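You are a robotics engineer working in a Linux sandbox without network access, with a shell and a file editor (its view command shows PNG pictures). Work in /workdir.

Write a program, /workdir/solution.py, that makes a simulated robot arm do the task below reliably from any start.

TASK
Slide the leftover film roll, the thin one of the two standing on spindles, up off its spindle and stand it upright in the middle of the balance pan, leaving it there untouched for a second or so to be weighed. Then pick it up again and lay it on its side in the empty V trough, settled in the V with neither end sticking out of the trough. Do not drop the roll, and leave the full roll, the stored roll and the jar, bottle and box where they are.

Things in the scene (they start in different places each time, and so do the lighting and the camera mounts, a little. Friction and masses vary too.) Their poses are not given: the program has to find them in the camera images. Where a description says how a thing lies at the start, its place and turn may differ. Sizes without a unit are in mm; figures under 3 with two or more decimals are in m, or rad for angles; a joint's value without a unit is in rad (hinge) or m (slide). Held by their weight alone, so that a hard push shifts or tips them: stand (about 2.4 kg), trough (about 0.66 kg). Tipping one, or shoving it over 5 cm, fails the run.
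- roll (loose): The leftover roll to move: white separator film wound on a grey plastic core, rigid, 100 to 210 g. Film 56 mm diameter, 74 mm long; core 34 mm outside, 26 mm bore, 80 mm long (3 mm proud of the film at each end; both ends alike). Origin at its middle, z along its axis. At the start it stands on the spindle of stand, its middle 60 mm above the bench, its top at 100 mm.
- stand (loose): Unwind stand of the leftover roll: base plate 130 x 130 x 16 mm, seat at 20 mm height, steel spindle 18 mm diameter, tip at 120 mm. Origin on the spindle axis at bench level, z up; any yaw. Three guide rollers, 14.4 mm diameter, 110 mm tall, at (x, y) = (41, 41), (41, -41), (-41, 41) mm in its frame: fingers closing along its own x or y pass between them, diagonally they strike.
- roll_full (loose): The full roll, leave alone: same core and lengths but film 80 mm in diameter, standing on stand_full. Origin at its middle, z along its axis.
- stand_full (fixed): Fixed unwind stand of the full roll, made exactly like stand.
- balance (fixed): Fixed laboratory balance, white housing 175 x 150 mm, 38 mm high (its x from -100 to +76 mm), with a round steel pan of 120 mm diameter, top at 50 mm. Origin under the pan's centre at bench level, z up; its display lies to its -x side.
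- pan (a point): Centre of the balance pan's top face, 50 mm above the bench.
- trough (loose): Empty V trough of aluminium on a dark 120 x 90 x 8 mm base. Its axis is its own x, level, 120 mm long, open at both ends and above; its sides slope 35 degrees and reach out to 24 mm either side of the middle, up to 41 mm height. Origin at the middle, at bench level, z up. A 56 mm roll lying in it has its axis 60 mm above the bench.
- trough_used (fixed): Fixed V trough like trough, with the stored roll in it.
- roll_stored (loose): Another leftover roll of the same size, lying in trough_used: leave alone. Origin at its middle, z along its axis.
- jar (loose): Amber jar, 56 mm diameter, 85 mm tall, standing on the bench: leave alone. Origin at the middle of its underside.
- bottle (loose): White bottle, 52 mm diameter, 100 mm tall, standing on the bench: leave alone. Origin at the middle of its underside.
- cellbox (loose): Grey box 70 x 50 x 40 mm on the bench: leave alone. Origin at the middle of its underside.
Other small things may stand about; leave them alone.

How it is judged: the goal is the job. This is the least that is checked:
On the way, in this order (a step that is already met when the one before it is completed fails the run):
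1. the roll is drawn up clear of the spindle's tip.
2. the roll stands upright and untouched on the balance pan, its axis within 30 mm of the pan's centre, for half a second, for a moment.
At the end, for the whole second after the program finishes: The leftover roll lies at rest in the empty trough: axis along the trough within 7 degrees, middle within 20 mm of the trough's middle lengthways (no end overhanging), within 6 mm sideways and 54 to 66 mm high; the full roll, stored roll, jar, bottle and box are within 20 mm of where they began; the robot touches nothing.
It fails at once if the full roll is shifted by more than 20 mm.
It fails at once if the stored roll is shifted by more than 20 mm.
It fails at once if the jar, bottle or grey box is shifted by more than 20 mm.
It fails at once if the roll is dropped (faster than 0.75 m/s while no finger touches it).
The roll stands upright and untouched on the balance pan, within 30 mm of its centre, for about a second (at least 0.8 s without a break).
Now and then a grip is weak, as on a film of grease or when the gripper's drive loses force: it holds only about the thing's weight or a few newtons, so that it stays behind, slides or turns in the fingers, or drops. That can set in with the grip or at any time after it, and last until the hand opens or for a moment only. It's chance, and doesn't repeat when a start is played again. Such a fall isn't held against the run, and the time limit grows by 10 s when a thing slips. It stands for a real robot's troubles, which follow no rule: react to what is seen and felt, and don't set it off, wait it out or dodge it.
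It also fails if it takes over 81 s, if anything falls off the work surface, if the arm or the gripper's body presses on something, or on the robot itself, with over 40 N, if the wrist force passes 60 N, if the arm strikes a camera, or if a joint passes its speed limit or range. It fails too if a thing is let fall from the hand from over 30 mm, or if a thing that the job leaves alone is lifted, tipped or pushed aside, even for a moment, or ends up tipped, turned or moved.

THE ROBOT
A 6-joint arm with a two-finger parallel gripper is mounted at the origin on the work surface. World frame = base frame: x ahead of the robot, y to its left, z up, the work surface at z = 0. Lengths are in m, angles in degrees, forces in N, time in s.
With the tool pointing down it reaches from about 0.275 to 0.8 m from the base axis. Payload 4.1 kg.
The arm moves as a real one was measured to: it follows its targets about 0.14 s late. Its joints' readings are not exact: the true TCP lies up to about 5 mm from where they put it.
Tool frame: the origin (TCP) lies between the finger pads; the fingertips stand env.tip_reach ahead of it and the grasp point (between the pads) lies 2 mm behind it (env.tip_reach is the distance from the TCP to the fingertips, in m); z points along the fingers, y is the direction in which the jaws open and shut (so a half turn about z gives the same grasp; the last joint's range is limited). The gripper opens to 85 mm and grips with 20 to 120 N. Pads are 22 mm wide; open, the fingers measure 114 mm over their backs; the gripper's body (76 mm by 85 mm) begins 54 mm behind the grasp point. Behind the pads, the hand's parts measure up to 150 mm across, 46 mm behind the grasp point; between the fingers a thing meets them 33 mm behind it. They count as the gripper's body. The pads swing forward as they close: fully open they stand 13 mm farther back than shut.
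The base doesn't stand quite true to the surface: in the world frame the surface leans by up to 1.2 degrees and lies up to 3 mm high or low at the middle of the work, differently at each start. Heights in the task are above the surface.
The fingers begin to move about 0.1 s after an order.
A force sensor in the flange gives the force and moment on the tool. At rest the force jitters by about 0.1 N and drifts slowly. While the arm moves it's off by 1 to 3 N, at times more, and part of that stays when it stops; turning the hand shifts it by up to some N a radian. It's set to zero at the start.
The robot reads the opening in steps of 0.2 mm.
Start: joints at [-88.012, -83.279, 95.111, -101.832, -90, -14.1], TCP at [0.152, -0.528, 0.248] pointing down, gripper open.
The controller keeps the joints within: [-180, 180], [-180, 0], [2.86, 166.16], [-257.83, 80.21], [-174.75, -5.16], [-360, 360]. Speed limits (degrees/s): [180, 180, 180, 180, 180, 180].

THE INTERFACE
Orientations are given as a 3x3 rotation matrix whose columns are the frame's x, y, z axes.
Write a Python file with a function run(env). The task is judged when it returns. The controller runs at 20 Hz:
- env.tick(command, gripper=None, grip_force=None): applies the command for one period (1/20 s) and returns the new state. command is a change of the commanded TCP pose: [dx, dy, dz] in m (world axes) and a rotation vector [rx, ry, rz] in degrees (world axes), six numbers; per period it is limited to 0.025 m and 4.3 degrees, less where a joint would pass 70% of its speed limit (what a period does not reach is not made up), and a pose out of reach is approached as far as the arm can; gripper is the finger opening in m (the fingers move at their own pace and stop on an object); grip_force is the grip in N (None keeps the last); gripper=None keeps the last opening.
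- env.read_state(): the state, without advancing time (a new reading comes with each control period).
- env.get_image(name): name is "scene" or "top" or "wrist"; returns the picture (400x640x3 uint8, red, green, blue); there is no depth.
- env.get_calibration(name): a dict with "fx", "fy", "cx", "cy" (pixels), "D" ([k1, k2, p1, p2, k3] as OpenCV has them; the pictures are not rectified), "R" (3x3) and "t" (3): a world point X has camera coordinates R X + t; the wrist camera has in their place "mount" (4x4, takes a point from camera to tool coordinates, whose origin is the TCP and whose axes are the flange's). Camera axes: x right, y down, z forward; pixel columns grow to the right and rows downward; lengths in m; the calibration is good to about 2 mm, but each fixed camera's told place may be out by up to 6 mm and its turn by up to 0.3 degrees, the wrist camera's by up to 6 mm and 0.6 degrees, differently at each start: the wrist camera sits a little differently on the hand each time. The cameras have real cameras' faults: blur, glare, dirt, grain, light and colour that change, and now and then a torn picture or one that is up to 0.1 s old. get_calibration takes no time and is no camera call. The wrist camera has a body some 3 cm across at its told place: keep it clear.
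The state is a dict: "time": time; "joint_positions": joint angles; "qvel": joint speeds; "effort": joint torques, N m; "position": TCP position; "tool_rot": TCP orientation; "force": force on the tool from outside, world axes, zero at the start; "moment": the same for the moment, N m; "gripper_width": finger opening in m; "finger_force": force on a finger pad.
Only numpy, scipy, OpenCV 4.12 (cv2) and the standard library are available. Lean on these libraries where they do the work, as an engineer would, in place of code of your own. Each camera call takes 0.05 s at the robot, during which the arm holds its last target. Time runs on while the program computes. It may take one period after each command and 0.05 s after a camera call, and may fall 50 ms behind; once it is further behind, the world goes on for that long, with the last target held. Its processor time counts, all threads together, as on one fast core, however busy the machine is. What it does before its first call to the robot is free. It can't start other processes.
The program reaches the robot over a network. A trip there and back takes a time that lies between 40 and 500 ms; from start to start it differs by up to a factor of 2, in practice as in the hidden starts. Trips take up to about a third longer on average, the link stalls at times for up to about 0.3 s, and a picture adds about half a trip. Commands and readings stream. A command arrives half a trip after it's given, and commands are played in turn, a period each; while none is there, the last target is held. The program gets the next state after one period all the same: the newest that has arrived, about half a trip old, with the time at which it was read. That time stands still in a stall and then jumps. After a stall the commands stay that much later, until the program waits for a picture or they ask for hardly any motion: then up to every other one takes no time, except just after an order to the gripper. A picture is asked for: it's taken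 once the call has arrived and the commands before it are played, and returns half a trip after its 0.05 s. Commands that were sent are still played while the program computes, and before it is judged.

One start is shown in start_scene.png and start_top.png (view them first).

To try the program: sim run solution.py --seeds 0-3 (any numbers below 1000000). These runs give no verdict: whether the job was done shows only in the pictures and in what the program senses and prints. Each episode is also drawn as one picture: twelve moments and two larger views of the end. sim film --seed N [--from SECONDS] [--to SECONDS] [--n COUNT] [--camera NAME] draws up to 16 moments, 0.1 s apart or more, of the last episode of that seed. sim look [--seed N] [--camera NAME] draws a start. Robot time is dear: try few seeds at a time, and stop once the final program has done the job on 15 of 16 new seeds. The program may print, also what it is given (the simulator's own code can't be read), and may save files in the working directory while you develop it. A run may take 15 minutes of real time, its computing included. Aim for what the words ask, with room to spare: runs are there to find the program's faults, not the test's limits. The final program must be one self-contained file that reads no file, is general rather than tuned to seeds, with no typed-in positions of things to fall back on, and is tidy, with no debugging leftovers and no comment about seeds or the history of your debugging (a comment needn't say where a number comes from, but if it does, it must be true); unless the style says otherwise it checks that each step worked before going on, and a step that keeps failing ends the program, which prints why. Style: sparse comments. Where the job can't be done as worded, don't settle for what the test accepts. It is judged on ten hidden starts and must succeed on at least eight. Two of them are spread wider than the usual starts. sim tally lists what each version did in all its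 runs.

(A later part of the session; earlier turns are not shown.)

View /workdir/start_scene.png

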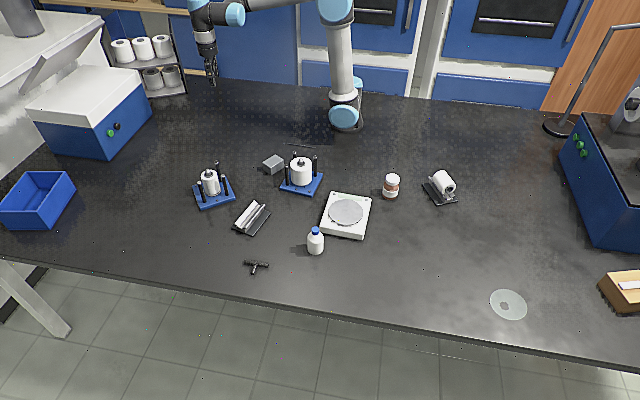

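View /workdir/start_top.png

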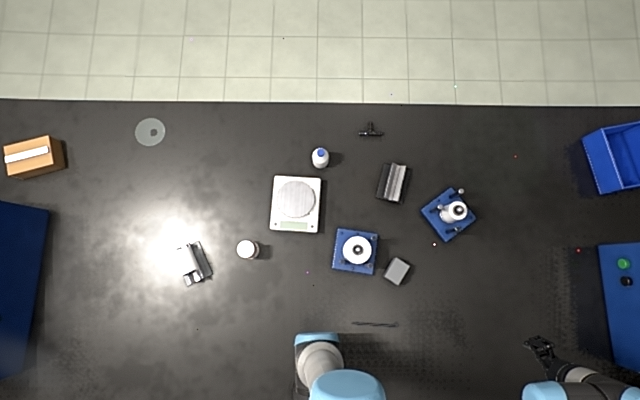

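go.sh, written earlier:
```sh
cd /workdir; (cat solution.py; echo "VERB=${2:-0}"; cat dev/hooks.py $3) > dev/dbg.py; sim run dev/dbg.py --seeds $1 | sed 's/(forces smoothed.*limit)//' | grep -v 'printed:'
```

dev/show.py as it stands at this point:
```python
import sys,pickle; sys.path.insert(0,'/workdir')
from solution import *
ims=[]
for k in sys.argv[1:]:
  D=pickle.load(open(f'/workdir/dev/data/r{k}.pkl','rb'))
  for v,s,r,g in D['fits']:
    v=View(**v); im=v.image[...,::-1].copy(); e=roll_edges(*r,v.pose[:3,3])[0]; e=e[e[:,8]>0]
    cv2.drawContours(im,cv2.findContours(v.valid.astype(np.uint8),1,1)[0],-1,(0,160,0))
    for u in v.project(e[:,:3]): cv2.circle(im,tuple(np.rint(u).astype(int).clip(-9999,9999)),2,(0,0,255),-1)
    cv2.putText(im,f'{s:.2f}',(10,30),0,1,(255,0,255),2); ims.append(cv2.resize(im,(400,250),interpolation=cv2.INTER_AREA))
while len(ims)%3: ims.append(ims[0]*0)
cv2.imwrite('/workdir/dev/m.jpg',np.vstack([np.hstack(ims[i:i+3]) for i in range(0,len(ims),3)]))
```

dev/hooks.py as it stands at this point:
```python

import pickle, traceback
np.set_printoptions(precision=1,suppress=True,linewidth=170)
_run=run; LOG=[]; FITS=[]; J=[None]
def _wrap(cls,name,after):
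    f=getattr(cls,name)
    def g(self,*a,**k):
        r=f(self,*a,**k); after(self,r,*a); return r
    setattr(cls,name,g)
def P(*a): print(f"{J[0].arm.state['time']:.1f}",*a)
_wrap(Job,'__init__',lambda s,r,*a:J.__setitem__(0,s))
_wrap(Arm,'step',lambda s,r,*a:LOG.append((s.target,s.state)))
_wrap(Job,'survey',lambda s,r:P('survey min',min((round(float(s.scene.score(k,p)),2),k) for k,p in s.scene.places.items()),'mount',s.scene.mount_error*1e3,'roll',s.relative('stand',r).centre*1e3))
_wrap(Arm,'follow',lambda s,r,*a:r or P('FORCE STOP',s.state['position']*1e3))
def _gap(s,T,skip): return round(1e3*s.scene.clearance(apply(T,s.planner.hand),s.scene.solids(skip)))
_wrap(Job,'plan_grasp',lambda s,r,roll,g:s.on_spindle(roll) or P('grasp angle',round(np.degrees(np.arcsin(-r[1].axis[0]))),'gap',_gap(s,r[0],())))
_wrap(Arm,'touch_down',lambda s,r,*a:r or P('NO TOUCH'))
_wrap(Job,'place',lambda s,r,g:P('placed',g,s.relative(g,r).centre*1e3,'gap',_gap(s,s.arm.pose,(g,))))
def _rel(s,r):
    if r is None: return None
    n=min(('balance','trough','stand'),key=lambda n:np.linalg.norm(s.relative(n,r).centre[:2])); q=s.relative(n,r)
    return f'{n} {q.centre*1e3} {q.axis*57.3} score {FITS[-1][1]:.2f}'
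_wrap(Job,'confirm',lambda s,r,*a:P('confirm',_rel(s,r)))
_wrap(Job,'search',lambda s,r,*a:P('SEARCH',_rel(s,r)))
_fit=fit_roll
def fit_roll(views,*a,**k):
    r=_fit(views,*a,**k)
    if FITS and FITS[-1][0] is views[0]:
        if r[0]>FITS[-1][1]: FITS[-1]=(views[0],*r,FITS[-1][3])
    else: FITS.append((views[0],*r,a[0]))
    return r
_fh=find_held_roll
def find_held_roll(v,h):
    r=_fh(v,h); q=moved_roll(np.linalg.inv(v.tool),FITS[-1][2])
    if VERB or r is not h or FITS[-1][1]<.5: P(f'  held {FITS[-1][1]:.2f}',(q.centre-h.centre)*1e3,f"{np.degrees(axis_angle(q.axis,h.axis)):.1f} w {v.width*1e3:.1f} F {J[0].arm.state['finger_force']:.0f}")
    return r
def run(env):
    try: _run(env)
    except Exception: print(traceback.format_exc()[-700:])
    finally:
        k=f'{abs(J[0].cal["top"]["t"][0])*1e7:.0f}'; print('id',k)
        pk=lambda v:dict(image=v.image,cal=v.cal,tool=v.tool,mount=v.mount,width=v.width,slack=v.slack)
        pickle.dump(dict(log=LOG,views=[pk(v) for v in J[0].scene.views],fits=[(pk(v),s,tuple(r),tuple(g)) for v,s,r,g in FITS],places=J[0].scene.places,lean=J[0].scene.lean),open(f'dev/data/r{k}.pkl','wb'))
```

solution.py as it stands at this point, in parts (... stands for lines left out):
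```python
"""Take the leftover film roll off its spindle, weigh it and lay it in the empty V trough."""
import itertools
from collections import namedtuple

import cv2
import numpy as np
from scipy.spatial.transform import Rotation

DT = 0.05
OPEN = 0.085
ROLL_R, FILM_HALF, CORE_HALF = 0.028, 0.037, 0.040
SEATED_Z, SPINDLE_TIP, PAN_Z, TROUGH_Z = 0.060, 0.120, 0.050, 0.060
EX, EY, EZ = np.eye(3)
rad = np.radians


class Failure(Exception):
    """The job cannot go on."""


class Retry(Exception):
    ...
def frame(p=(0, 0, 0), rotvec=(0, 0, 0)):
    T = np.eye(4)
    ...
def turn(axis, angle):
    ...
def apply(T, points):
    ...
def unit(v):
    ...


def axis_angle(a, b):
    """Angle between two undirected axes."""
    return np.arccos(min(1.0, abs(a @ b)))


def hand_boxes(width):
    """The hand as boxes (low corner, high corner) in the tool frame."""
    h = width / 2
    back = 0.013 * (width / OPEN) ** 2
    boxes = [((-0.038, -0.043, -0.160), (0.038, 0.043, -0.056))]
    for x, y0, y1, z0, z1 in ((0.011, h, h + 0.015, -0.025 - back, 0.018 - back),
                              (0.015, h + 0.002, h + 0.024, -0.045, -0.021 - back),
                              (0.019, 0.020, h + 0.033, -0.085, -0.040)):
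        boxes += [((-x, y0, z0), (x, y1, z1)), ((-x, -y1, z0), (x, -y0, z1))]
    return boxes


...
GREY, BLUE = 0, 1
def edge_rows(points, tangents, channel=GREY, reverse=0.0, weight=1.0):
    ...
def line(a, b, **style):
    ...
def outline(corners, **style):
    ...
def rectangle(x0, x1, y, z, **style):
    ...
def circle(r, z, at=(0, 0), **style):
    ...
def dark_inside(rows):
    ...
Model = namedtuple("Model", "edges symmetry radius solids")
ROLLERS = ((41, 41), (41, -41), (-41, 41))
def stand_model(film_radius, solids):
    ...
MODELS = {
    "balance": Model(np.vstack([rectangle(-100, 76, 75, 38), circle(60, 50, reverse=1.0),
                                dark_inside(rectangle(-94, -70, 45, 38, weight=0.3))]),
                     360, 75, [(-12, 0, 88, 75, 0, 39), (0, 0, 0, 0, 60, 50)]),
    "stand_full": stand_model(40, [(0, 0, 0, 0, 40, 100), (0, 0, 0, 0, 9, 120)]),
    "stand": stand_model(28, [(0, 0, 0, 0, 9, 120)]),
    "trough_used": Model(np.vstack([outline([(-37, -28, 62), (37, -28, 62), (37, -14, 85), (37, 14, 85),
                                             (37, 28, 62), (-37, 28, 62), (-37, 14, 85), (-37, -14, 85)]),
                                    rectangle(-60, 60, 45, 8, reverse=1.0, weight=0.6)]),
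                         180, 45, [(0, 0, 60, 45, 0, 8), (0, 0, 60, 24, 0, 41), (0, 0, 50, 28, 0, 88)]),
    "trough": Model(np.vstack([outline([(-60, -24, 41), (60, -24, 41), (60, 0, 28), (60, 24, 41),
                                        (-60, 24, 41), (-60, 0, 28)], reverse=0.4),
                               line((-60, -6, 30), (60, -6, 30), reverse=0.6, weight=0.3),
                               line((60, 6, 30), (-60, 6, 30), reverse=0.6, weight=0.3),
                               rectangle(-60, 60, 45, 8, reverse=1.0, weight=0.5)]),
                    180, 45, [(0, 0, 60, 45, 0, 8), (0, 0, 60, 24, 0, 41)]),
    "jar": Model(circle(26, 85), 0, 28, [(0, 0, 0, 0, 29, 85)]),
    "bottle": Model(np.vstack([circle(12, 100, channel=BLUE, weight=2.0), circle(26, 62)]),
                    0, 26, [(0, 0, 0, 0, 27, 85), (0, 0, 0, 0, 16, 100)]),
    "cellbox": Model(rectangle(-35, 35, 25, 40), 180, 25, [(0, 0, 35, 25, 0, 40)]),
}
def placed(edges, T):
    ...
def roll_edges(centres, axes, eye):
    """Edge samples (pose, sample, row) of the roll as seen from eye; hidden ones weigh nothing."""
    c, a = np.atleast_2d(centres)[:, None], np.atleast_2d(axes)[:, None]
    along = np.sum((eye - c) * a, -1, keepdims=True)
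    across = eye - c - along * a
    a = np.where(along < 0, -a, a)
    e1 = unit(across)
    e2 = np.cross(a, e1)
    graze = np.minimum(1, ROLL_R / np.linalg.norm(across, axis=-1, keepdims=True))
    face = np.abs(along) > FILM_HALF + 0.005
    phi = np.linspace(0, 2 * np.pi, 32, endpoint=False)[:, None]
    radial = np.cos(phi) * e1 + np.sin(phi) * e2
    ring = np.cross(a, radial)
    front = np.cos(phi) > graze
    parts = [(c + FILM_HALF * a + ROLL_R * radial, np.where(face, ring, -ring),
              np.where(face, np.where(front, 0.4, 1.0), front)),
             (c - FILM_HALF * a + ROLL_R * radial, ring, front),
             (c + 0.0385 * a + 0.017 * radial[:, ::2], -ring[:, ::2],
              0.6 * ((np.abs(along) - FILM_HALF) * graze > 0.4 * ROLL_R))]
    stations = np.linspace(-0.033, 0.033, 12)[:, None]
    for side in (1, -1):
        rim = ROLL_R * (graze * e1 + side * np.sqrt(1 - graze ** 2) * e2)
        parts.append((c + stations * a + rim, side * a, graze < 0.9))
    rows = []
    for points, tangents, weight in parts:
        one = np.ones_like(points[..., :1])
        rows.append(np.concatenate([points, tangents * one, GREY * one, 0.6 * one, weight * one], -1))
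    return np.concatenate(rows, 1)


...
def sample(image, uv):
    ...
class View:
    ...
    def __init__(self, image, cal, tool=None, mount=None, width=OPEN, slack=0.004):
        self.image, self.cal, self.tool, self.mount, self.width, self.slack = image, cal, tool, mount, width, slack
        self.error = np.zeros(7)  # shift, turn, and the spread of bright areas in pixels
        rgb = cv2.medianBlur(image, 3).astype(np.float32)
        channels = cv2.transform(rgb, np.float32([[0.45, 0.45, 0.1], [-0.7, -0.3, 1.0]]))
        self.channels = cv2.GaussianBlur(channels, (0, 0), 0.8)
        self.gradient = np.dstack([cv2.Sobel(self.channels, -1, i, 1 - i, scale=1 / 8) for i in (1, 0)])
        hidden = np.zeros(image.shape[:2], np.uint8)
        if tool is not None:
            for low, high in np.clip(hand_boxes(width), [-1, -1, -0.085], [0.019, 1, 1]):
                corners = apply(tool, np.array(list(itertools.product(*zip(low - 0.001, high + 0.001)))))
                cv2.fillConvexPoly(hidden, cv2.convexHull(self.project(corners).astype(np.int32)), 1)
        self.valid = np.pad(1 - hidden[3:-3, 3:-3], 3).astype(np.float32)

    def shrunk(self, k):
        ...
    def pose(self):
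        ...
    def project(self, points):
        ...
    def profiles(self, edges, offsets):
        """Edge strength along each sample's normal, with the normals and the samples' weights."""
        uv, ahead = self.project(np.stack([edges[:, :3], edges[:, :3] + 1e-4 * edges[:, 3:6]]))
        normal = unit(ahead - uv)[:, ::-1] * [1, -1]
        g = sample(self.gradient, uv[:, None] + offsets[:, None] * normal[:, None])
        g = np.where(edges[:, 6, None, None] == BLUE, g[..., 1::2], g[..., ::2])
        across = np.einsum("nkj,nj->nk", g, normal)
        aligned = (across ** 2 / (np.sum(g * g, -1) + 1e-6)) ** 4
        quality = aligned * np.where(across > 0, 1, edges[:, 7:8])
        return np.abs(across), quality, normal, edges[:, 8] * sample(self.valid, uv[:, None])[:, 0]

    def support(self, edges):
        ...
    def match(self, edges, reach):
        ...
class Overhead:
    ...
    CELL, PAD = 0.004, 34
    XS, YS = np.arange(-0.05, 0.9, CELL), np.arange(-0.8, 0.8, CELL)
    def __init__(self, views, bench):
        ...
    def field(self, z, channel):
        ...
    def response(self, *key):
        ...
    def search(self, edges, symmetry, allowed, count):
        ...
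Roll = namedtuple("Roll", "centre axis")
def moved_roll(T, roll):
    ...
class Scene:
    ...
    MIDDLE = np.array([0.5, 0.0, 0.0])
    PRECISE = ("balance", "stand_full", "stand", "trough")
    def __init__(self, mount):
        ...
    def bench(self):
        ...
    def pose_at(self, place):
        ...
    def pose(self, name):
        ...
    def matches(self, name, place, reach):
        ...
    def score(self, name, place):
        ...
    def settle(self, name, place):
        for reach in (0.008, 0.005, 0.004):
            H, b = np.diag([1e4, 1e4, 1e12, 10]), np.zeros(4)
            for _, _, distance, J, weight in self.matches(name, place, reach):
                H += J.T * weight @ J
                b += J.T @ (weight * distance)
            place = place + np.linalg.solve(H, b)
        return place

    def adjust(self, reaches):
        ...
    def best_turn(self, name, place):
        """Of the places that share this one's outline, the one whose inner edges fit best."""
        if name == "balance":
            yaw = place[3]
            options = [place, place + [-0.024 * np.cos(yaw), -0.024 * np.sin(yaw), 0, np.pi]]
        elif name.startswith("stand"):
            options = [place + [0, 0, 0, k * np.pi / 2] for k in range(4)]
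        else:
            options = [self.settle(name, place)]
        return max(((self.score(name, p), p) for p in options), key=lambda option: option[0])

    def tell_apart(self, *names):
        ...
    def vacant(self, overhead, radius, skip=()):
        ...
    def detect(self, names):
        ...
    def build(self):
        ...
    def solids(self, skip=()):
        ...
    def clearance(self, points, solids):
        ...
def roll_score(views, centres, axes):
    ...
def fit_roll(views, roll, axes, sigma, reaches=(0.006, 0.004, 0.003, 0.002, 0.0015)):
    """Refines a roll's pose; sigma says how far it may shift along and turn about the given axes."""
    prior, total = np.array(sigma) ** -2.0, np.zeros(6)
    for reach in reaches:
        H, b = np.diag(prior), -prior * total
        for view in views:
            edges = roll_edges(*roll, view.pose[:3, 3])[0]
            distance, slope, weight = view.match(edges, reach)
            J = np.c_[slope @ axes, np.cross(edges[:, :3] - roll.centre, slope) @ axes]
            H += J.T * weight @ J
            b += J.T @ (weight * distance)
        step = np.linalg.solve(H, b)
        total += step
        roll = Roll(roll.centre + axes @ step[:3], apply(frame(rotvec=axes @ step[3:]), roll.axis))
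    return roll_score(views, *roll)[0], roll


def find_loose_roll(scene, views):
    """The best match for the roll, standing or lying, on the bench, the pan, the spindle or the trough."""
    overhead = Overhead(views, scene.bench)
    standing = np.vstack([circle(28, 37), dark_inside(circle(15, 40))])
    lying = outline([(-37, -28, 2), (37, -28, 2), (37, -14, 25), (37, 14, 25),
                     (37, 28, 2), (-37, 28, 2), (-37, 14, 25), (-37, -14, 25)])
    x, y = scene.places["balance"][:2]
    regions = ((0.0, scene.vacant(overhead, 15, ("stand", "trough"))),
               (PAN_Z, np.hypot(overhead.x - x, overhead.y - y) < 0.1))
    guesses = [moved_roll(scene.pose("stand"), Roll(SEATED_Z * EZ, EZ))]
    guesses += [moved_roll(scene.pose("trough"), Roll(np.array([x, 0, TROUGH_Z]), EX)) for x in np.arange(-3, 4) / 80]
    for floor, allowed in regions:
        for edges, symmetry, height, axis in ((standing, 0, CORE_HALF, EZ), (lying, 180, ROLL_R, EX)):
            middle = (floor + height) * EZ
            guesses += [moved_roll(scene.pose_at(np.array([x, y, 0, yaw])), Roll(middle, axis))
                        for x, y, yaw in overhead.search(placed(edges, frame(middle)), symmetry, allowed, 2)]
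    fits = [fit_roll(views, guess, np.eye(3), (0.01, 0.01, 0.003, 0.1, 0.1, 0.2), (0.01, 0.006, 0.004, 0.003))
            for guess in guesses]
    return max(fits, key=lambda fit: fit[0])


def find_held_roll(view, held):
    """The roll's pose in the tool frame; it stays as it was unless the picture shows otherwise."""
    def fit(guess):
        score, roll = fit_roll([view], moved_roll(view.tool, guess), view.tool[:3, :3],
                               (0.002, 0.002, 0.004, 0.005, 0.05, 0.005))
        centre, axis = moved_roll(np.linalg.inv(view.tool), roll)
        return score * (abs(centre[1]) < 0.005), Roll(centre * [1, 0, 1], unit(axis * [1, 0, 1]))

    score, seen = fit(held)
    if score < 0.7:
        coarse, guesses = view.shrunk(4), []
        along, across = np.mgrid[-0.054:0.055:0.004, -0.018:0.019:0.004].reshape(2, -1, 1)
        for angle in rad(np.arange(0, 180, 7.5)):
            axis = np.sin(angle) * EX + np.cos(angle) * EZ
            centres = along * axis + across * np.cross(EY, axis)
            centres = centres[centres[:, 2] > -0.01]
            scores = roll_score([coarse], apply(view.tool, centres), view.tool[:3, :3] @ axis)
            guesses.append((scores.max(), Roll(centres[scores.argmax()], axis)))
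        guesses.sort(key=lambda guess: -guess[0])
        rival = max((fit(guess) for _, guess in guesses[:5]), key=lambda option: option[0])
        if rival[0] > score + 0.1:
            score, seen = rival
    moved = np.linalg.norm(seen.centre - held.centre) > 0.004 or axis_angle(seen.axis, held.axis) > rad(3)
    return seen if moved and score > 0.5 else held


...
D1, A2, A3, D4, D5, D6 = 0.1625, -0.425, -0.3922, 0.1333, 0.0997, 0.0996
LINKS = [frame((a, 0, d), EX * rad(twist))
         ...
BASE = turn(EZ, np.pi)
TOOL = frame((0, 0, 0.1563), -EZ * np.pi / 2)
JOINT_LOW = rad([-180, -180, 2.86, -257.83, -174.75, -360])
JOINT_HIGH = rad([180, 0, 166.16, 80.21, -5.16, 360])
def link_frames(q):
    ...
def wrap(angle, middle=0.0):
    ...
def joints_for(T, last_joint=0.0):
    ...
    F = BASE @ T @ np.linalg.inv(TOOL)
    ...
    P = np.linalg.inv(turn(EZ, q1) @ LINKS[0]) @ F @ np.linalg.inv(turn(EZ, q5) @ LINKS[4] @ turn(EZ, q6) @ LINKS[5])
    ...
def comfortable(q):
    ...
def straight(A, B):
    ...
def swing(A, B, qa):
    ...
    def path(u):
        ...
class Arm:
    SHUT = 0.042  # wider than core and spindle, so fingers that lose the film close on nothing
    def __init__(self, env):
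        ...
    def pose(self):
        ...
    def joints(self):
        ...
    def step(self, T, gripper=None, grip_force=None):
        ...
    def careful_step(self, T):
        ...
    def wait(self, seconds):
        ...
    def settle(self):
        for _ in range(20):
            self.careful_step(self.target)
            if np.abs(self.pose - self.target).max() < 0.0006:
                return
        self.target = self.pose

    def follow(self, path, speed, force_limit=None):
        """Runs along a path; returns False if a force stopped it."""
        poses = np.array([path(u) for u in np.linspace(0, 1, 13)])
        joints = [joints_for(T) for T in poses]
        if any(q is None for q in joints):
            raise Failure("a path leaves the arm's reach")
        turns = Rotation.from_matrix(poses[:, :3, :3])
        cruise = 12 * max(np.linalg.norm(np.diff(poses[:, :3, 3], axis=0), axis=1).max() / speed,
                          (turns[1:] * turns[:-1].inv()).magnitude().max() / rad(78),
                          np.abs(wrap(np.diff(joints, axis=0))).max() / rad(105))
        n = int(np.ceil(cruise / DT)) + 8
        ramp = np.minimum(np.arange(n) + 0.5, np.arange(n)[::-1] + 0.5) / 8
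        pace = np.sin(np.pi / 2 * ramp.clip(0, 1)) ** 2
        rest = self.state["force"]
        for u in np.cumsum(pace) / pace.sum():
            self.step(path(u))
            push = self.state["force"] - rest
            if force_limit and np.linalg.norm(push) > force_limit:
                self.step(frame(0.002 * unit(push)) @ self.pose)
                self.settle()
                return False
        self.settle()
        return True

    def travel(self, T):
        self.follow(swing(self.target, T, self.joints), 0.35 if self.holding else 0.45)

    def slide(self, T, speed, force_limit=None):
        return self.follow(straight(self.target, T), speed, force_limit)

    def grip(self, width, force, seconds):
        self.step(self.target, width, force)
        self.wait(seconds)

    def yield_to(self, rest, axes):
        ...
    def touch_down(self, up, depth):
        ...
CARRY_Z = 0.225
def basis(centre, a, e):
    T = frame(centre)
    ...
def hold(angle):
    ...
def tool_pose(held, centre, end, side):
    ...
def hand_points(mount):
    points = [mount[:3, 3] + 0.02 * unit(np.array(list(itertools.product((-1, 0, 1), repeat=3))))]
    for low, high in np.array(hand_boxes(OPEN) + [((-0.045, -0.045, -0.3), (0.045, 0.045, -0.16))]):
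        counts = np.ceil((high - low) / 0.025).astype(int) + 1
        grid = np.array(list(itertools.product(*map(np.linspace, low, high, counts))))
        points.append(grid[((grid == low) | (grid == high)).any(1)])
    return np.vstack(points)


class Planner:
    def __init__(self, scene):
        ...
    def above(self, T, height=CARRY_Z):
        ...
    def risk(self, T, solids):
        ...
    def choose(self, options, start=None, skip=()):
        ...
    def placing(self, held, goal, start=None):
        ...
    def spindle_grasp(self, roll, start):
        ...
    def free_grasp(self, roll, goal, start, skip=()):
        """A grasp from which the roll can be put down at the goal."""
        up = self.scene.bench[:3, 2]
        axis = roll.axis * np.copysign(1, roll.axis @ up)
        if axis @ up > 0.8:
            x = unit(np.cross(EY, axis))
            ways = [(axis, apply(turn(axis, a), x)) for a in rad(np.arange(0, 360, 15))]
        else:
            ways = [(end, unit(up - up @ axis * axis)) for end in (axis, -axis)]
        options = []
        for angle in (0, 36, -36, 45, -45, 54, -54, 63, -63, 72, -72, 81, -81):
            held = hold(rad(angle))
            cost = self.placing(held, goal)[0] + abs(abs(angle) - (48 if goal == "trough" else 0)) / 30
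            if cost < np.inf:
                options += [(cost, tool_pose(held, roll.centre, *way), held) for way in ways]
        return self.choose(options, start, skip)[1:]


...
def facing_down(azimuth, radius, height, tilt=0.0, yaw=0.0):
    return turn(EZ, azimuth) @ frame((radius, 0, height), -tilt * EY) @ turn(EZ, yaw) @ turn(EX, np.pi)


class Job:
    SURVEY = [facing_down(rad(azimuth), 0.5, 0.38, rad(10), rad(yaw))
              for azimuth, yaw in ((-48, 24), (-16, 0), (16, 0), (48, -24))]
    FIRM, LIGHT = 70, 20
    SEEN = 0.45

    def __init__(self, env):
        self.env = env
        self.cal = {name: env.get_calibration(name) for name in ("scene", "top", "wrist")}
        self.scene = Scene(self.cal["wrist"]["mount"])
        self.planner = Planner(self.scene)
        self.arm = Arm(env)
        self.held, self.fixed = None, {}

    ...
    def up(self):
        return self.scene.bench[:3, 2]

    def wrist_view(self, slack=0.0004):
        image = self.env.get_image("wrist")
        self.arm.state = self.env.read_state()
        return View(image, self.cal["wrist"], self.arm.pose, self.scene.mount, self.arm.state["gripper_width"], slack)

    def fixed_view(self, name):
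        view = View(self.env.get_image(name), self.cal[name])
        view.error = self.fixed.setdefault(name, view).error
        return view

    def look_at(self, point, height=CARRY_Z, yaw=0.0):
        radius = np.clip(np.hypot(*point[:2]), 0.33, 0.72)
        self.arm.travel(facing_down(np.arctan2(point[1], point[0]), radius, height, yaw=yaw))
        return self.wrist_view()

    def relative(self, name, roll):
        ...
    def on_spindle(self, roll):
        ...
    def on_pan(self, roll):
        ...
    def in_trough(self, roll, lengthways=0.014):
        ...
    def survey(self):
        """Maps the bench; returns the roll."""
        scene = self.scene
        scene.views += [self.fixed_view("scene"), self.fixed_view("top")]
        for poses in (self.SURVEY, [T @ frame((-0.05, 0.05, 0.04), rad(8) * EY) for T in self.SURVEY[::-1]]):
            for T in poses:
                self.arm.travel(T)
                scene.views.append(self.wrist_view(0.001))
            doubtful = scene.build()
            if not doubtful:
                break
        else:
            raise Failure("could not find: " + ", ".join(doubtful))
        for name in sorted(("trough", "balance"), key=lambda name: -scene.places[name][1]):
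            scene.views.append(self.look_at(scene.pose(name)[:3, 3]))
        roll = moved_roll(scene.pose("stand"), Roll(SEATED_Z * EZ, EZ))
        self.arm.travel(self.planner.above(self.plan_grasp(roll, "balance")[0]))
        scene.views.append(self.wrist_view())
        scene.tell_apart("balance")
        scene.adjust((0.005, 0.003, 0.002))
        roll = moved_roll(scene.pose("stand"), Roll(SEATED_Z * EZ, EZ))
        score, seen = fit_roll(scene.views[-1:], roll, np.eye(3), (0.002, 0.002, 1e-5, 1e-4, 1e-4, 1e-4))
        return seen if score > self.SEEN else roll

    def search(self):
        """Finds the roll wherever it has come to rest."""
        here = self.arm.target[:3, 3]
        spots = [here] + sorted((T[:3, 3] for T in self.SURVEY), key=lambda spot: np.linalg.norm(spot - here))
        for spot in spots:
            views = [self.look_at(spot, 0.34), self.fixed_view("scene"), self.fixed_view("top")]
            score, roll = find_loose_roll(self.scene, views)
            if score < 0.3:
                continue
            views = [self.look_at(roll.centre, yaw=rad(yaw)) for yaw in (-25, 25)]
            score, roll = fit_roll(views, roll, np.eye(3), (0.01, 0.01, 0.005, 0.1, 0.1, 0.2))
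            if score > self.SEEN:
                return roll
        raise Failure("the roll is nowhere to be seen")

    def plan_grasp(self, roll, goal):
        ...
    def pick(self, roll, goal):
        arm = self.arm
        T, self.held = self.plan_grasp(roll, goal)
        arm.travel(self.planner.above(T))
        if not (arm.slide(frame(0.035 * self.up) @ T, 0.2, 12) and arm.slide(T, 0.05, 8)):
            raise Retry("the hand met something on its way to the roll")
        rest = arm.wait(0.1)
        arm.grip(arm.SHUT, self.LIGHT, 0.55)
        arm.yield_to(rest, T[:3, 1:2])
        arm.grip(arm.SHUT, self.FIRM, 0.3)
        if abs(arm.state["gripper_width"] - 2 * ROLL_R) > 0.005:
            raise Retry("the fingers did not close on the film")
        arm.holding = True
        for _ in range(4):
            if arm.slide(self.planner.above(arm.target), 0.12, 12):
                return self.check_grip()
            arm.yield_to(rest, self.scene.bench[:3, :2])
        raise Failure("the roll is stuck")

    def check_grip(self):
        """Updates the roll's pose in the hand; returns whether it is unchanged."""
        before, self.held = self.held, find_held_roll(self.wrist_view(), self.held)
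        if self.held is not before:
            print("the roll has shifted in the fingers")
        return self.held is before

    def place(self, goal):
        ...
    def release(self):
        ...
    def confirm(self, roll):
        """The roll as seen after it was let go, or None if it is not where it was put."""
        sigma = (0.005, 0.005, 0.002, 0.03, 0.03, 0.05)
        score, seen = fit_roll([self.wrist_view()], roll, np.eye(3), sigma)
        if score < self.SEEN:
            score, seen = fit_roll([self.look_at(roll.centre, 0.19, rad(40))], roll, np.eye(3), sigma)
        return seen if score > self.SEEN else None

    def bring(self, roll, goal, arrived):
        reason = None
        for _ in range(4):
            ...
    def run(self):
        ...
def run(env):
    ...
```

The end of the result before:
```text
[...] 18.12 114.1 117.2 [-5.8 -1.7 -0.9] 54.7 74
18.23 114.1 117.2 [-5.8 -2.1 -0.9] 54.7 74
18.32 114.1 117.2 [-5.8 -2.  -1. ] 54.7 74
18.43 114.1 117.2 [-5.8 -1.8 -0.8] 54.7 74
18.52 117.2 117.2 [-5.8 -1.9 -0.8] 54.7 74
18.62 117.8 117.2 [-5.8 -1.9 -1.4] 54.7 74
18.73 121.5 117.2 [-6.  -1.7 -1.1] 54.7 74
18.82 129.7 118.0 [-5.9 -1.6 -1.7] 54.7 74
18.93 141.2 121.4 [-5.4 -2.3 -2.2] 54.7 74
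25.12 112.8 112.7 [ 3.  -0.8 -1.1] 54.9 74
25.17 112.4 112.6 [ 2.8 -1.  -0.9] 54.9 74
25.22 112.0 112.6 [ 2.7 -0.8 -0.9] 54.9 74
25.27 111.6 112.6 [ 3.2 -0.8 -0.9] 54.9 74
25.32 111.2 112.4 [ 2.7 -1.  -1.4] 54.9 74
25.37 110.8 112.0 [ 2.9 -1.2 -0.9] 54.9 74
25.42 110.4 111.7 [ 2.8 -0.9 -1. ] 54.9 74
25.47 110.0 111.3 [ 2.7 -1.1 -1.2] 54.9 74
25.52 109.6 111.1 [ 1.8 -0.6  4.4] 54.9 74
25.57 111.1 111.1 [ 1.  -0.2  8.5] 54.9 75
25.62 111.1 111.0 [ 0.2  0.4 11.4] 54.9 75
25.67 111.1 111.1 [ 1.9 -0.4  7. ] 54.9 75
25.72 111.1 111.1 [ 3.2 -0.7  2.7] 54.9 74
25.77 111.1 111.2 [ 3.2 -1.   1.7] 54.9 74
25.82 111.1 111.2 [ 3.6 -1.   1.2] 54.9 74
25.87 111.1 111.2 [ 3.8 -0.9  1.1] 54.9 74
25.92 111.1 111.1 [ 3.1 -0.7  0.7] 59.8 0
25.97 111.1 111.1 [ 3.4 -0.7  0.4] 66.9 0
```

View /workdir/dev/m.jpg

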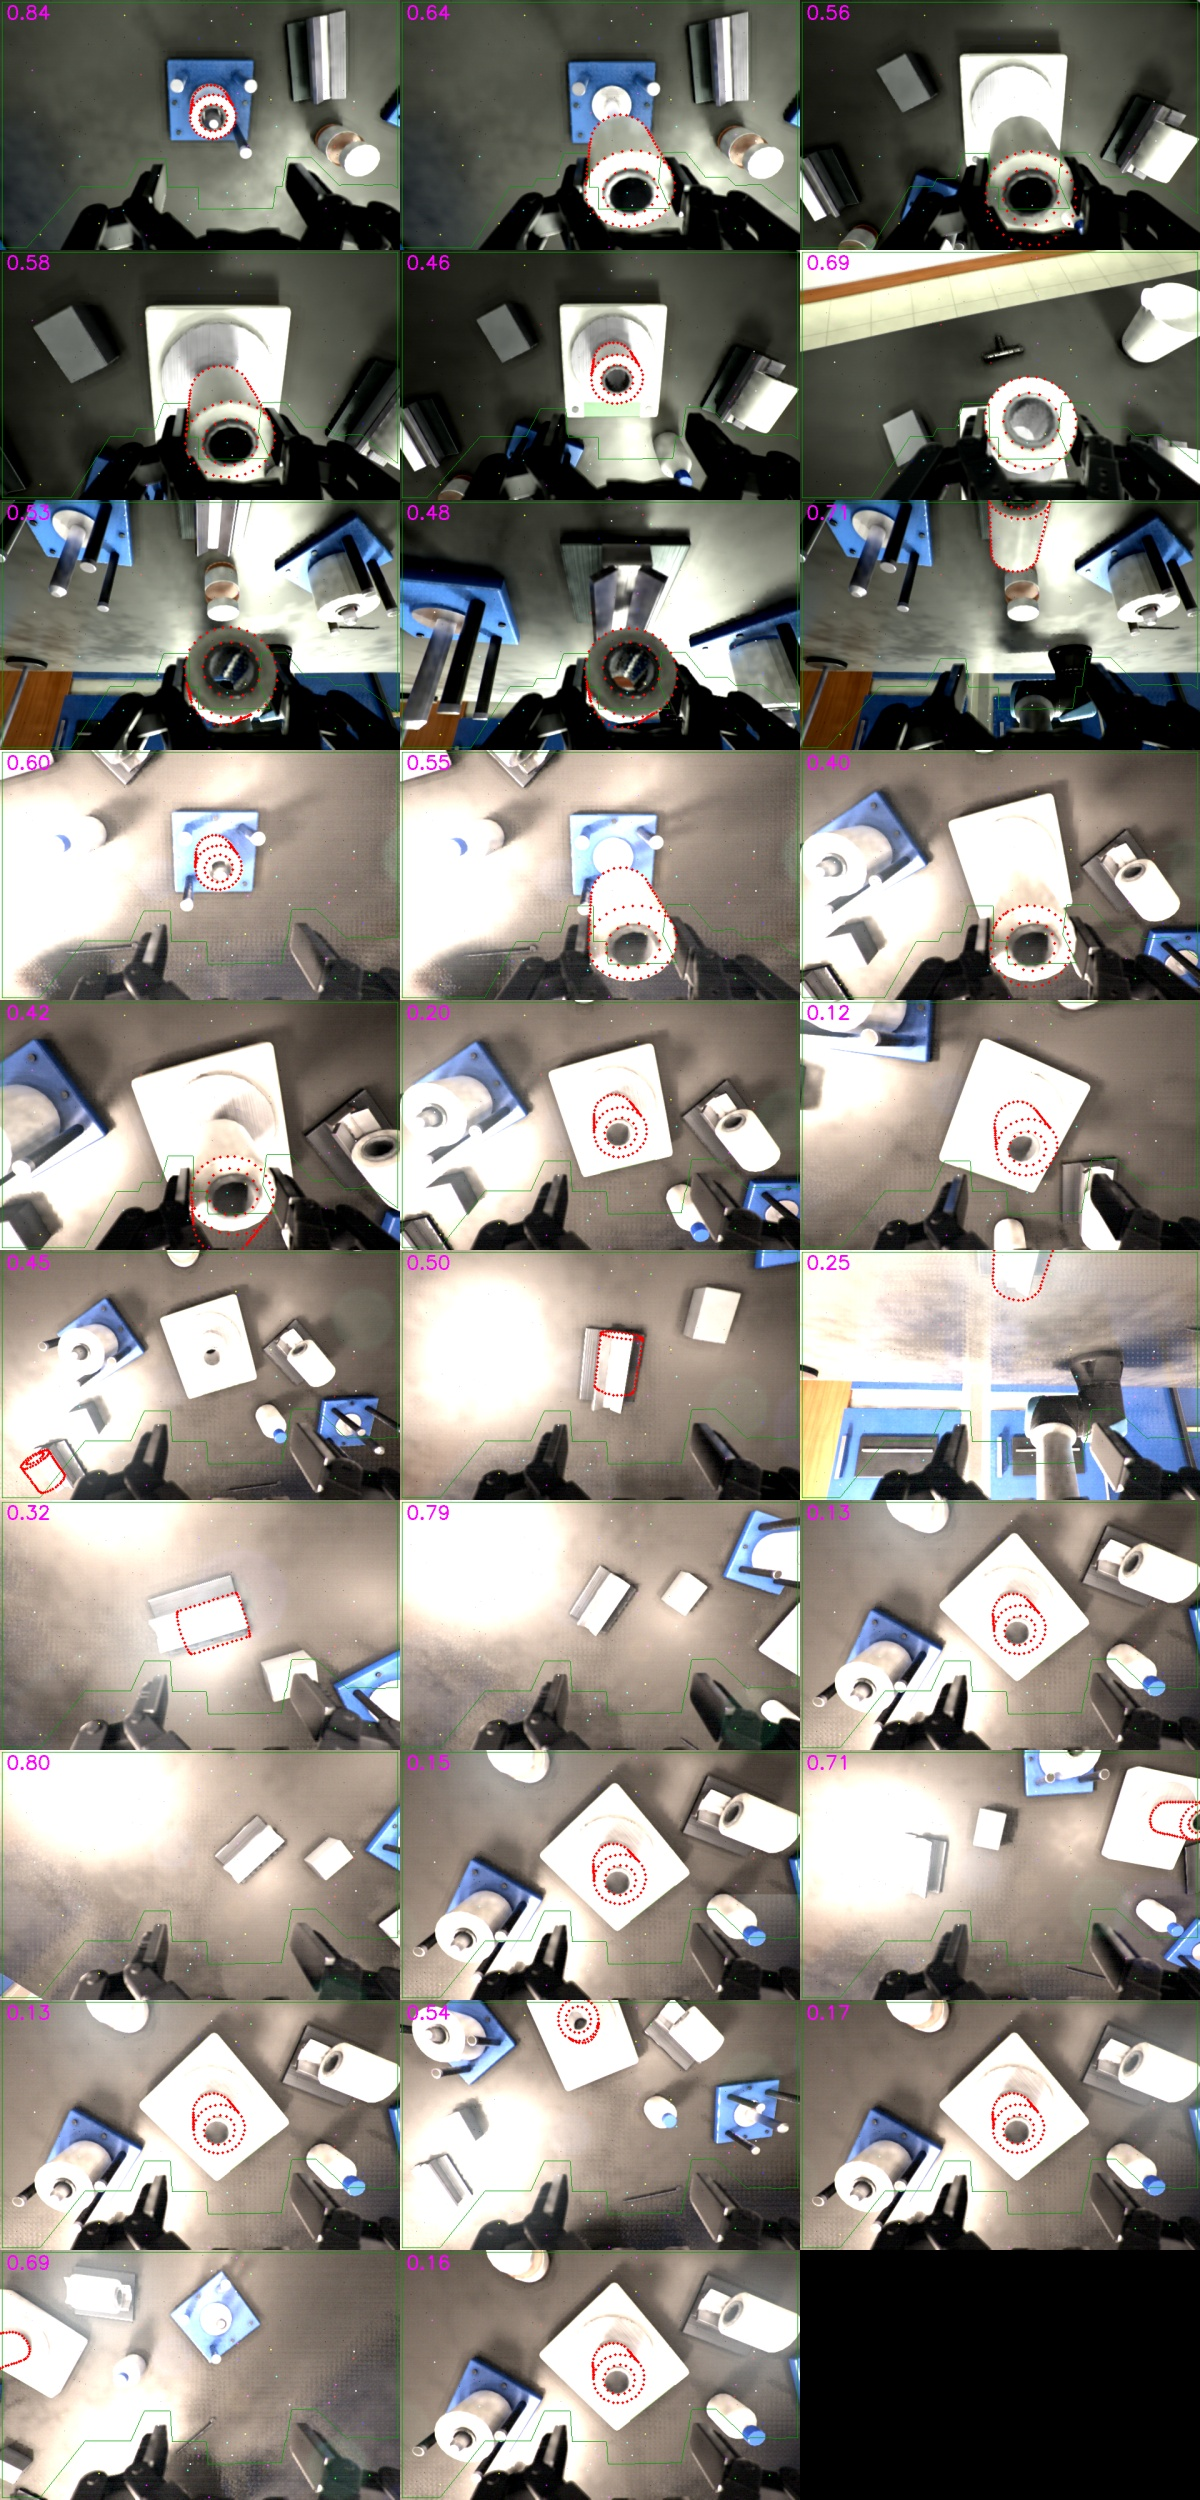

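```bash
cd /workdir; cat > dev/ed.py <<'E'
class Ed:
    def __enter__(s): s.t=open('/workdir/solution.py').read(); return s
    def r(s,a,b):
        assert s.t.count(a)==1,(s.t.count(a),a); s.t=s.t.replace(a,b)
    def between(s,a,b,new):
        i=s.t.index(a); j=s.t.index(b,i); s.t=s.t[:i]+new+s.t[j:]
    def __exit__(s,e,*a):
        if e is None: open('/workdir/solution.py','w').write(s.t)
E
cd dev; python3 - <<'E'
from ed import Ed
with Ed() as e:
    e.between('def hand_boxes','\n\n# ----','''def finger_boxes(width):
    """The fingers as boxes (low corner, high corner) in the tool frame."""
    h, back, boxes = width / 2, 0.013 * (width / OPEN) ** 2, []
    for x, y0, y1, z0, z1 in ((0.011, h, h + 0.015, -0.025 - back, 0.018 - back),
                              (0.015, h + 0.002, h + 0.024, -0.045, -0.021 - back),
                              (0.019, h - 0.004, h + 0.033, -0.085, -0.040)):
        boxes += [((-x, y0, z0), (x, y1, z1)), ((-x, -y1, z0), (x, -y0, z1))]
    return boxes
''')
    e.r('np.clip(hand_boxes(width), [-1, -1, -0.085], [0.019, 1, 1])','np.array(finger_boxes(width) + [KNUCKLES])')
    e.r('hand_boxes(OPEN) + [((-0.045, -0.045, -0.3), (0.045, 0.045, -0.16))]','finger_boxes(OPEN) + [KNUCKLES, BODY, WRIST]')
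    e.r('EX, EY, EZ =','''KNUCKLES = (-0.019, -0.04, -0.085), (0.019, 0.04, -0.056)
BODY = (-0.038, -0.043, -0.16), (0.038, 0.043, -0.056)
WRIST = (-0.045, -0.045, -0.3), (0.045, 0.045, -0.16)
EX, EY, EZ =''')
    e.between('             (c - FILM_HALF * a + ROLL_R * radial, ring, front),','    stations','''             (c - FILM_HALF * a + ROLL_R * radial, ring, front),
             (c + FILM_HALF * a + 0.017 * radial[:, ::2], -ring[:, ::2], 0.7 * open_face),
             (c + CORE_HALF * a + 0.013 * radial[:, ::2], -ring[:, ::2], 1.2 * open_face)]
''')
    e.r('    phi = np.linspace','    open_face = (np.abs(along) - FILM_HALF) * graze > 0.4 * ROLL_R\n    phi = np.linspace')
    e.r('''        hidden = np.zeros(''','''        grey = self.channels[..., 0]
        self.blown = np.float32(cv2.erode(grey, None) > max(190, 0.9 * grey.max()))
        hidden = np.zeros(''')
    e.r('''        return np.abs(across), quality, normal, edges[:, 8] * sample(self.valid, uv[:, None])[:, 0]''',
'''        in_sight = sample(self.valid, uv[:, None]) * (1 - 0.75 * sample(self.blown, uv[:, None]))
        return np.abs(across), quality, normal, edges[:, 8] * in_sight[:, 0]''')
    e.r('''            H += J.T * weight @ J
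            b += J.T @ (weight * distance)
        step''','''            weight = 0.04 * weight  # neighbouring samples share their errors
            H += J.T * weight @ J
            b += J.T @ (weight * distance)
        step''')
    e.between('def find_held_roll','\n\n# ----','''def find_held_roll(view, held, more_views):
    """The roll's pose in the tool frame; it stays as it was unless the pictures show otherwise."""
    tool, axes = view.tool, view.tool[:3, :3]
    loose = (0.008, 0.002, 0.008, 0.002, 0.15, 0.002)
    score, seen = fit_roll([view], moved_roll(tool, held), axes, (0.002, 0.002, 0.002, 0.002, 0.01, 0.002))
    guesses = [seen]
    if score < 0.7:
        coarse, ranked = view.shrunk(4), []
        along, across = np.mgrid[-0.054:0.055:0.004, -0.018:0.019:0.004].reshape(2, -1, 1)
        for angle in rad(np.arange(0, 180, 7.5)):
            axis = np.sin(angle) * EX + np.cos(angle) * EZ
            centres = along * axis + across * np.cross(EY, axis)
            centres = apply(tool, centres[centres[:, 2] > -0.01])
            scores = roll_score([coarse], centres, axes @ axis)
            ranked.append((scores.max(), Roll(centres[scores.argmax()], axes @ axis)))
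        guesses += [guess for _, guess in sorted(ranked, key=first)[-6:]]
    rivals = [fit_roll([view], guess, axes, loose) for guess in guesses]
    rivals = [rival for merit, rival in rivals if merit > score + 0.06]
    if rivals:
        views = [view] + more_views()
        merit, rival = max((fit_roll(views, rival, axes, loose) for rival in rivals), key=first)
        if merit > roll_score(views, *seen)[0] + 0.06:
            score, seen = roll_score([view], *rival)[0], rival
    centre, axis = moved_roll(np.linalg.inv(tool), seen)
    moved = np.linalg.norm(centre - held.centre) > 0.006 or axis_angle(axis, held.axis) > rad(5)
    if moved and score > 0.45 and abs(centre[1]) < 0.005:
        return Roll(centre * [1, 0, 1], unit(axis * [1, 0, 1]))
    return held
''')
    e.t=e.t.replace('key=lambda option: option[0]','key=first').replace('key=lambda fit: fit[0]','key=first')
    e.r('from collections import namedtuple\n','from collections import namedtuple\nfrom operator import itemgetter\n')
    e.r('rad = np.radians\n','rad, first = np.radians, itemgetter(0)\n')
    e.r('(0.01, 0.01, 0.003, 0.1, 0.1, 0.2), (0.01,','(0.015, 0.015, 0.002, 0.1, 0.1, 0.3), (0.01,')
    e.r('''    def follow(self, path, speed, force_limit=None):''','''    def follow(self, path, speed, force_limit=None, rest=None):''')
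    e.r('''        rest = self.state["force"]
''','''        rest = self.state["force"] if rest is None else rest
''')
    e.r('''force_limit=None):
        return self.follow(straight(self.target, T), speed, force_limit)''','''force_limit=None, rest=None):
        return self.follow(straight(self.target, T), speed, force_limit, rest)''')
    e.r('0.12, 12):','0.12, 15, rest):')
    e.r('''        arm.holding = True
''','''        arm.holding = True
        self.held = moved_roll(frame(self.PAD_SWING * EZ), self.held)
''')
    e.r('    SEEN = 0.45\n','    PAD_SWING = 0.003  # the tightening pads carry the roll forward\n    SEEN = 0.4\n')
    e.between('    def fixed_view','    def look_at','''    def fixed_views(self):
        views = [View(self.env.get_image(name), self.cal[name]) for name in ("scene", "top")]
        for view, adjusted in zip(views, self.scene.views):
            view.error = adjusted.error
        return views

''')
    e.r('self.held, self.fixed = None, {}','self.held = None')
    e.r('[self.fixed_view("scene"), self.fixed_view("top")]','self.fixed_views()')
    e.r('0.34), self.fixed_view("scene"), self.fixed_view("top")]','0.34)] + self.fixed_views()')
    e.r('self.wrist_view(), self.held)','self.wrist_view(), self.held, self.fixed_views)')
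    e.r('''else 0)) / 30
''','''else 0)) / 30
            cost += 1.0 * (angle < 0)  # the camera would see the roll end-on
''')
E
cat > tf.py <<'E'
import sys,pickle,time; sys.path.insert(0,'/workdir')
from solution import *
np.set_printoptions(precision=1,suppress=True,linewidth=160)
for k in sys.argv[1:]:
  D=pickle.load(open(f'/workdir/dev/data/r{k}.pkl','rb'))
  for i,(v,s,r,g) in enumerate(D['fits'][:12]):
    v=View(**v); g=Roll(*g); s2,r2=fit_roll([v],g,v.tool[:3,:3],(.003,.003,.003,.01,.01,.01))
    print(i,round(s,2),round(s2,2),(r2.centre-g.centre)@v.tool[:3,:3]*1e3)
E
python3 tf.py 397139 6545; sed -i 's/def find_held_roll(v,h):/def find_held_roll(v,h,m):/; s/_fh(v,h)/_fh(v,h,m)/' hooks.py; OMP_NUM_THREADS=1 python3 tv.py | grep balance
```

```text
0 0.84 0.81 [ 0.  -1.   0.1]
1 0.64 0.73 [-0.3  0.4 -0.1]
2 0.56 0.64 [-0.8  0.3  0.2]
3 0.58 0.7 [-0.7  0.4  0.1]
4 0.46 0.64 [-0.8  0.2  0.1]
5 0.69 0.75 [1.3 0.4 0.3]
6 0.53 0.51 [1.4 0.4 0.9]
7 0.48 0.48 [1.3 0.5 1.2]
8 0.71 0.7 [ 2.5 -0.   0.2]
0 0.6 0.63 [-0.6  1.  -0.5]
1 0.55 0.66 [-1.6 -1.7  0.3]
2 0.4 0.45 [-1.  -1.5 -0.1]
3 0.42 0.6 [-1.7 -1.7  0.6]
4 0.2 0.5 [-1.6 -0.8 -0.2]
5 0.12 0.36 [-1.2 -0.8 -0.4]
6 0.45 0.14 [ 0.2 -0.   0.1]
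7 0.5 0.5 [ 0.3  3.5 -0.2]
8 0.25 0.13 [-0.1  0.5 -0. ]
9 0.32 0.24 [-1.  -0.3 -0.1]
10 0.79 0.0 [0. 0. 0.]
11 0.13 0.46 [-0.2 -2.   0.3]
0 2.09 [] {'balance': 0.73, 'stand_full': 0.74, 'stand': 0.72, 'bottle': 0.66, 'trough_used': 0.61, 'trough': 0.63, 'jar': 0.8, 'cellbox': 0.76}
2 1.88 [] {'balance': 0.78, 'stand_full': 0.71, 'stand': 0.74, 'bottle': 0.79, 'trough_used': 0.65, 'trough': 0.7, 'jar': 0.87, 'cellbox': 0.88}
4 1.76 [] {'balance': 0.81, 'stand_full': 0.75, 'stand': 0.79, 'bottle': 0.79, 'trough_used': 0.67, 'trough': 0.73, 'jar': 0.89, 'cellbox': 0.85}
6 1.77 [] {'balance': 0.79, 'stand_full': 0.75, 'stand': 0.78, 'bottle': 0.67, 'trough_used': 0.62, 'trough': 0.71, 'jar': 0.9, 'cellbox': 0.85}
9 2.14 [] {'balance': 0.78, 'stand_full': 0.71, 'stand': 0.75, 'bottle': 0.78, 'trough_used': 0.58, 'trough': 0.7, 'jar': 0.85, 'cellbox': 0.86}
11 2.05 [] {'balance': 0.81, 'stand_full': 0.75, 'stand': 0.7, 'bottle': 0.67, 'trough_used': 0.62, 'trough': 0.68, 'jar': 0.74, 'cellbox': 0.86}
12 2.0 [] {'balance': 0.78, 'stand_full': 0.69, 'stand': 0.77, 'bottle': 0.77, 'trough_used': 0.6, 'trough': 0.73, 'jar': 0.85, 'cellbox': 0.87}
13 2.02 [] {'balance': 0.79, 'stand_full': 0.77, 'stand': 0.81, 'bottle': 0.72, 'trough_used': 0.63, 'trough': 0.76, 'jar': 0.87, 'cellbox': 0.87}
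```

```bash
cd /workdir/dev; python3 - <<'E'
from ed import Ed
with Ed() as e:
    e.between('        sigma = (0.005, 0.005, 0.002, 0.03','    def bring','''        sigma = (0.005, 0.005, 0.002, 0.03, 0.03, 0.05)
        views = [self.wrist_view()]
        score, seen = fit_roll(views, roll, np.eye(3), sigma)
        if score < self.SEEN + 0.08:
            views += [self.look_at(roll.centre, yaw=rad(30)), self.fixed_views()[0]]
            score, seen = fit_roll(views, roll, np.eye(3), sigma)
        return seen if score > self.SEEN else None

''')
    e.r('for yaw in (-25, 25)]','for yaw in (-25, 25)] + self.fixed_views()[:1]')
    e.r('(0.01, 0.01, 0.005, 0.1, 0.1, 0.2)','(0.01, 0.01, 0.001, 0.05, 0.05, 0.2)')
E
bash go.sh 0-3 1
```

```text
seed 0: ran (47.75 s, 2.21 s of it while the program computed)
  peaks : {'wrist_N': 10.16, 'joint_speed': 0.49}
    12.0 survey min (0.51, 'bottle') mount [-3.7  1.9 -1.3  5.4 11.2  5. ] roll [-0.5 -0.4 60. ]
    18.2   held 0.72 [-0.7 -1.5  0.3] 0.9 w 54.7 F 74
    20.3   held 0.57 [-0.8 -1.5  0.6] 1.0 w 54.7 F 74
    21.9   held 0.62 [-3.4 -0.6  4.4] 1.0 w 54.7 F 74
    24.0 placed balance [ 0.1 -0.  93.4] gap 83
    27.4 confirm balance [-0.9  0.5 93.5] [ 0.1  0.1 57.3] score 0.61
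    28.2 grasp angle 45 gap 40
    35.2   held 0.57 [  3.6  -1.7 -15.8] 10.7 w 55.9 F 28
    38.4   held 0.73 [-0.2 -1.7 -5.5] 1.1 w 54.9 F 75
    40.6   held 0.74 [-0.4 -1.7 -5.4] 1.5 w 54.9 F 75
    43.9 placed trough [ 0.1  0.2 56.2] gap 87
    46.4 confirm trough [-1.4  1.1 56.1] [-57.3   0.1  -0. ] score 0.49
    done: the roll was weighed and lies in the trough
    id 6545
seed 1: ran (46.95 s, 2.57 s of it while the program computed)
  peaks : {'wrist_N': 6.9, 'joint_speed': 0.52}
    13.3 survey min (0.58, 'trough_used') mount [ 3.5 -1.1 -0.8  3.3  1.5  1.3] roll [-0.1  0.1 60. ]
    19.4   held 0.62 [-31.6  -1.2 -25.4] 63.3 w 54.9 F 74
    21.7   held 0.63 [-1.2 -1.  -1.5] 0.1 w 54.9 F 74
    23.4   held 0.62 [-1.3 -0.9 -1.4] 0.1 w 54.9 F 74
    26.3 placed balance [ 0.  -0.  88.7] gap 102
    28.4 confirm balance [-0.2  1.8 88.7] [ 0.1 -0.  57.3] score 0.65
    28.9 grasp angle 45 gap 44
    35.4   held 0.46 [-2.  -1.1 -5.5] 0.1 w 55.1 F 74
    38.1   held 0.85 [-1.8 -1.2 -6.6] 0.3 w 55.1 F 74
    the roll has shifted in the fingers
    39.3   held 0.77 [-0.1 -1.2  0. ] 0.0 w 55.1 F 74
    41.2   held 0.77 [-0.3 -1.2  0.3] 0.0 w 55.1 F 74
    43.3 placed trough [ 0.  -0.3 61.8] gap 102
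    45.6 confirm trough [-2.2  0.7 61.6] [57.3  0.   0.1] score 0.79
    done: the roll was weighed and lies in the trough
    id 347717
seed 2: ran (69.01 s, 3.85 s of it while the program computed)
  peaks : {'wrist_N': 7.2, 'joint_speed': 0.5}
    11.8 survey min (0.63, 'trough_used') mount [-1.7 -1.5 -3.6  1.3 -1.4 -6.5] roll [-0.1 -0.2 60. ]
    17.9   held 0.68 [-0.7 -1.9 -3.9] 0.3 w 54.9 F 74
    20.0   held 0.54 [-26.1  -0.1   0.5] 28.1 w 54.9 F 74
    21.7   held 0.66 [-1.  -1.7 -3.6] 0.5 w 54.9 F 74
    24.4 placed balance [ 0.   0.  89.3] gap 127
    26.5 confirm balance [-1.4  1.7 89.5] [ 0.   0.1 57.3] score 0.81
    27.1 grasp angle 63 gap 45
    34.7 confirm balance [-3.5  2.6 91.3] [ 0.5  0.1 57.3] score 0.77
    trying again: the roll slipped out of the fingers
    34.7 grasp angle 63 gap 47
    40.5   held 0.42 [ -0.1  -1.7 -11.2] 28.2 w 54.9 F 74
    44.3   held 0.61 [-1.2 -1.  -6.4] 1.8 w 54.9 F 74
    46.5   held 0.68 [-1.2 -1.5 -9.3] 4.6 w 54.9 F 74
    50.0 placed trough [-0.   0.2 53.5] gap 71
    52.3 confirm trough [-4.3  2.7 53.8] [-57.3   0.   -0.1] score 0.81
    trying again: the roll did not come to rest properly at the trough
    52.3 grasp angle 63 gap 16
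    58.7   held 0.69 [ 1.6 -1.8 -8.9] 6.5 w 54.9 F 75
    59.8   held 0.69 [ 1.7 -1.7 -8.9] 6.6 w 54.9 F 75
    61.9   held 0.72 [ 1.3 -1.5 -6.3] 5.4 w 54.9 F 75
    65.3 placed trough [-0.   0.2 55.2] gap 71
    67.6 confirm trough [-1.9  3.6 55.4] [-57.3   0.2  -0.1] score 0.82
    done: the roll was weighed and lies in the trough
    id 126319
seed 3: ran (43.83 s, 1.82 s of it while the program computed)
  peaks : {'wrist_N': 8.57, 'joint_speed': 0.54}
    11.9 survey min (0.67, 'trough_used') mount [ 0.4  1.3 -1.8  1.8  4.7  0.5] roll [-0.4 -0.  60. ]
    18.0   held 0.76 [-0.6  0.5 -1.4] 0.1 w 54.9 F 74
    19.6   held 0.75 [-0.7  0.6 -1.3] 0.1 w 54.9 F 74
    20.9   held 0.79 [-0.1  0.3 -3.6] 0.5 w 54.9 F 74
    23.4 placed balance [ 0.2 -0.1 88.5] gap 76
    25.5 confirm balance [-0.5 -1.  88.8] [ 0.1  0.  57.3] score 0.85
    26.0 grasp angle 45 gap 45
    32.5   held 0.75 [  1.1   0.1 -10.1] 0.9 w 55.1 F 74
    35.4   held 0.69 [-0.6  0.2 -2.2] 4.5 w 55.1 F 74
    37.4   held 0.74 [ 0.3  0.7 -5.9] 0.8 w 55.1 F 74
    40.2 placed trough [ 0.1  0.2 55.7] gap 40
    42.5 confirm trough [-4.1 -0.6 55.6] [-57.3  -0.   -0.1] score 0.77
    done: the roll was weighed and lies in the trough
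    id 86875
seed 0 drawn, picture: /workdir/pics/film_15_0.png
seed 1 drawn, picture: /workdir/pics/film_15_1.png
seed 2 drawn, picture: /workdir/pics/film_15_2.png
seed 3 drawn, picture: /workdir/pics/film_15_3.png
4 run
```

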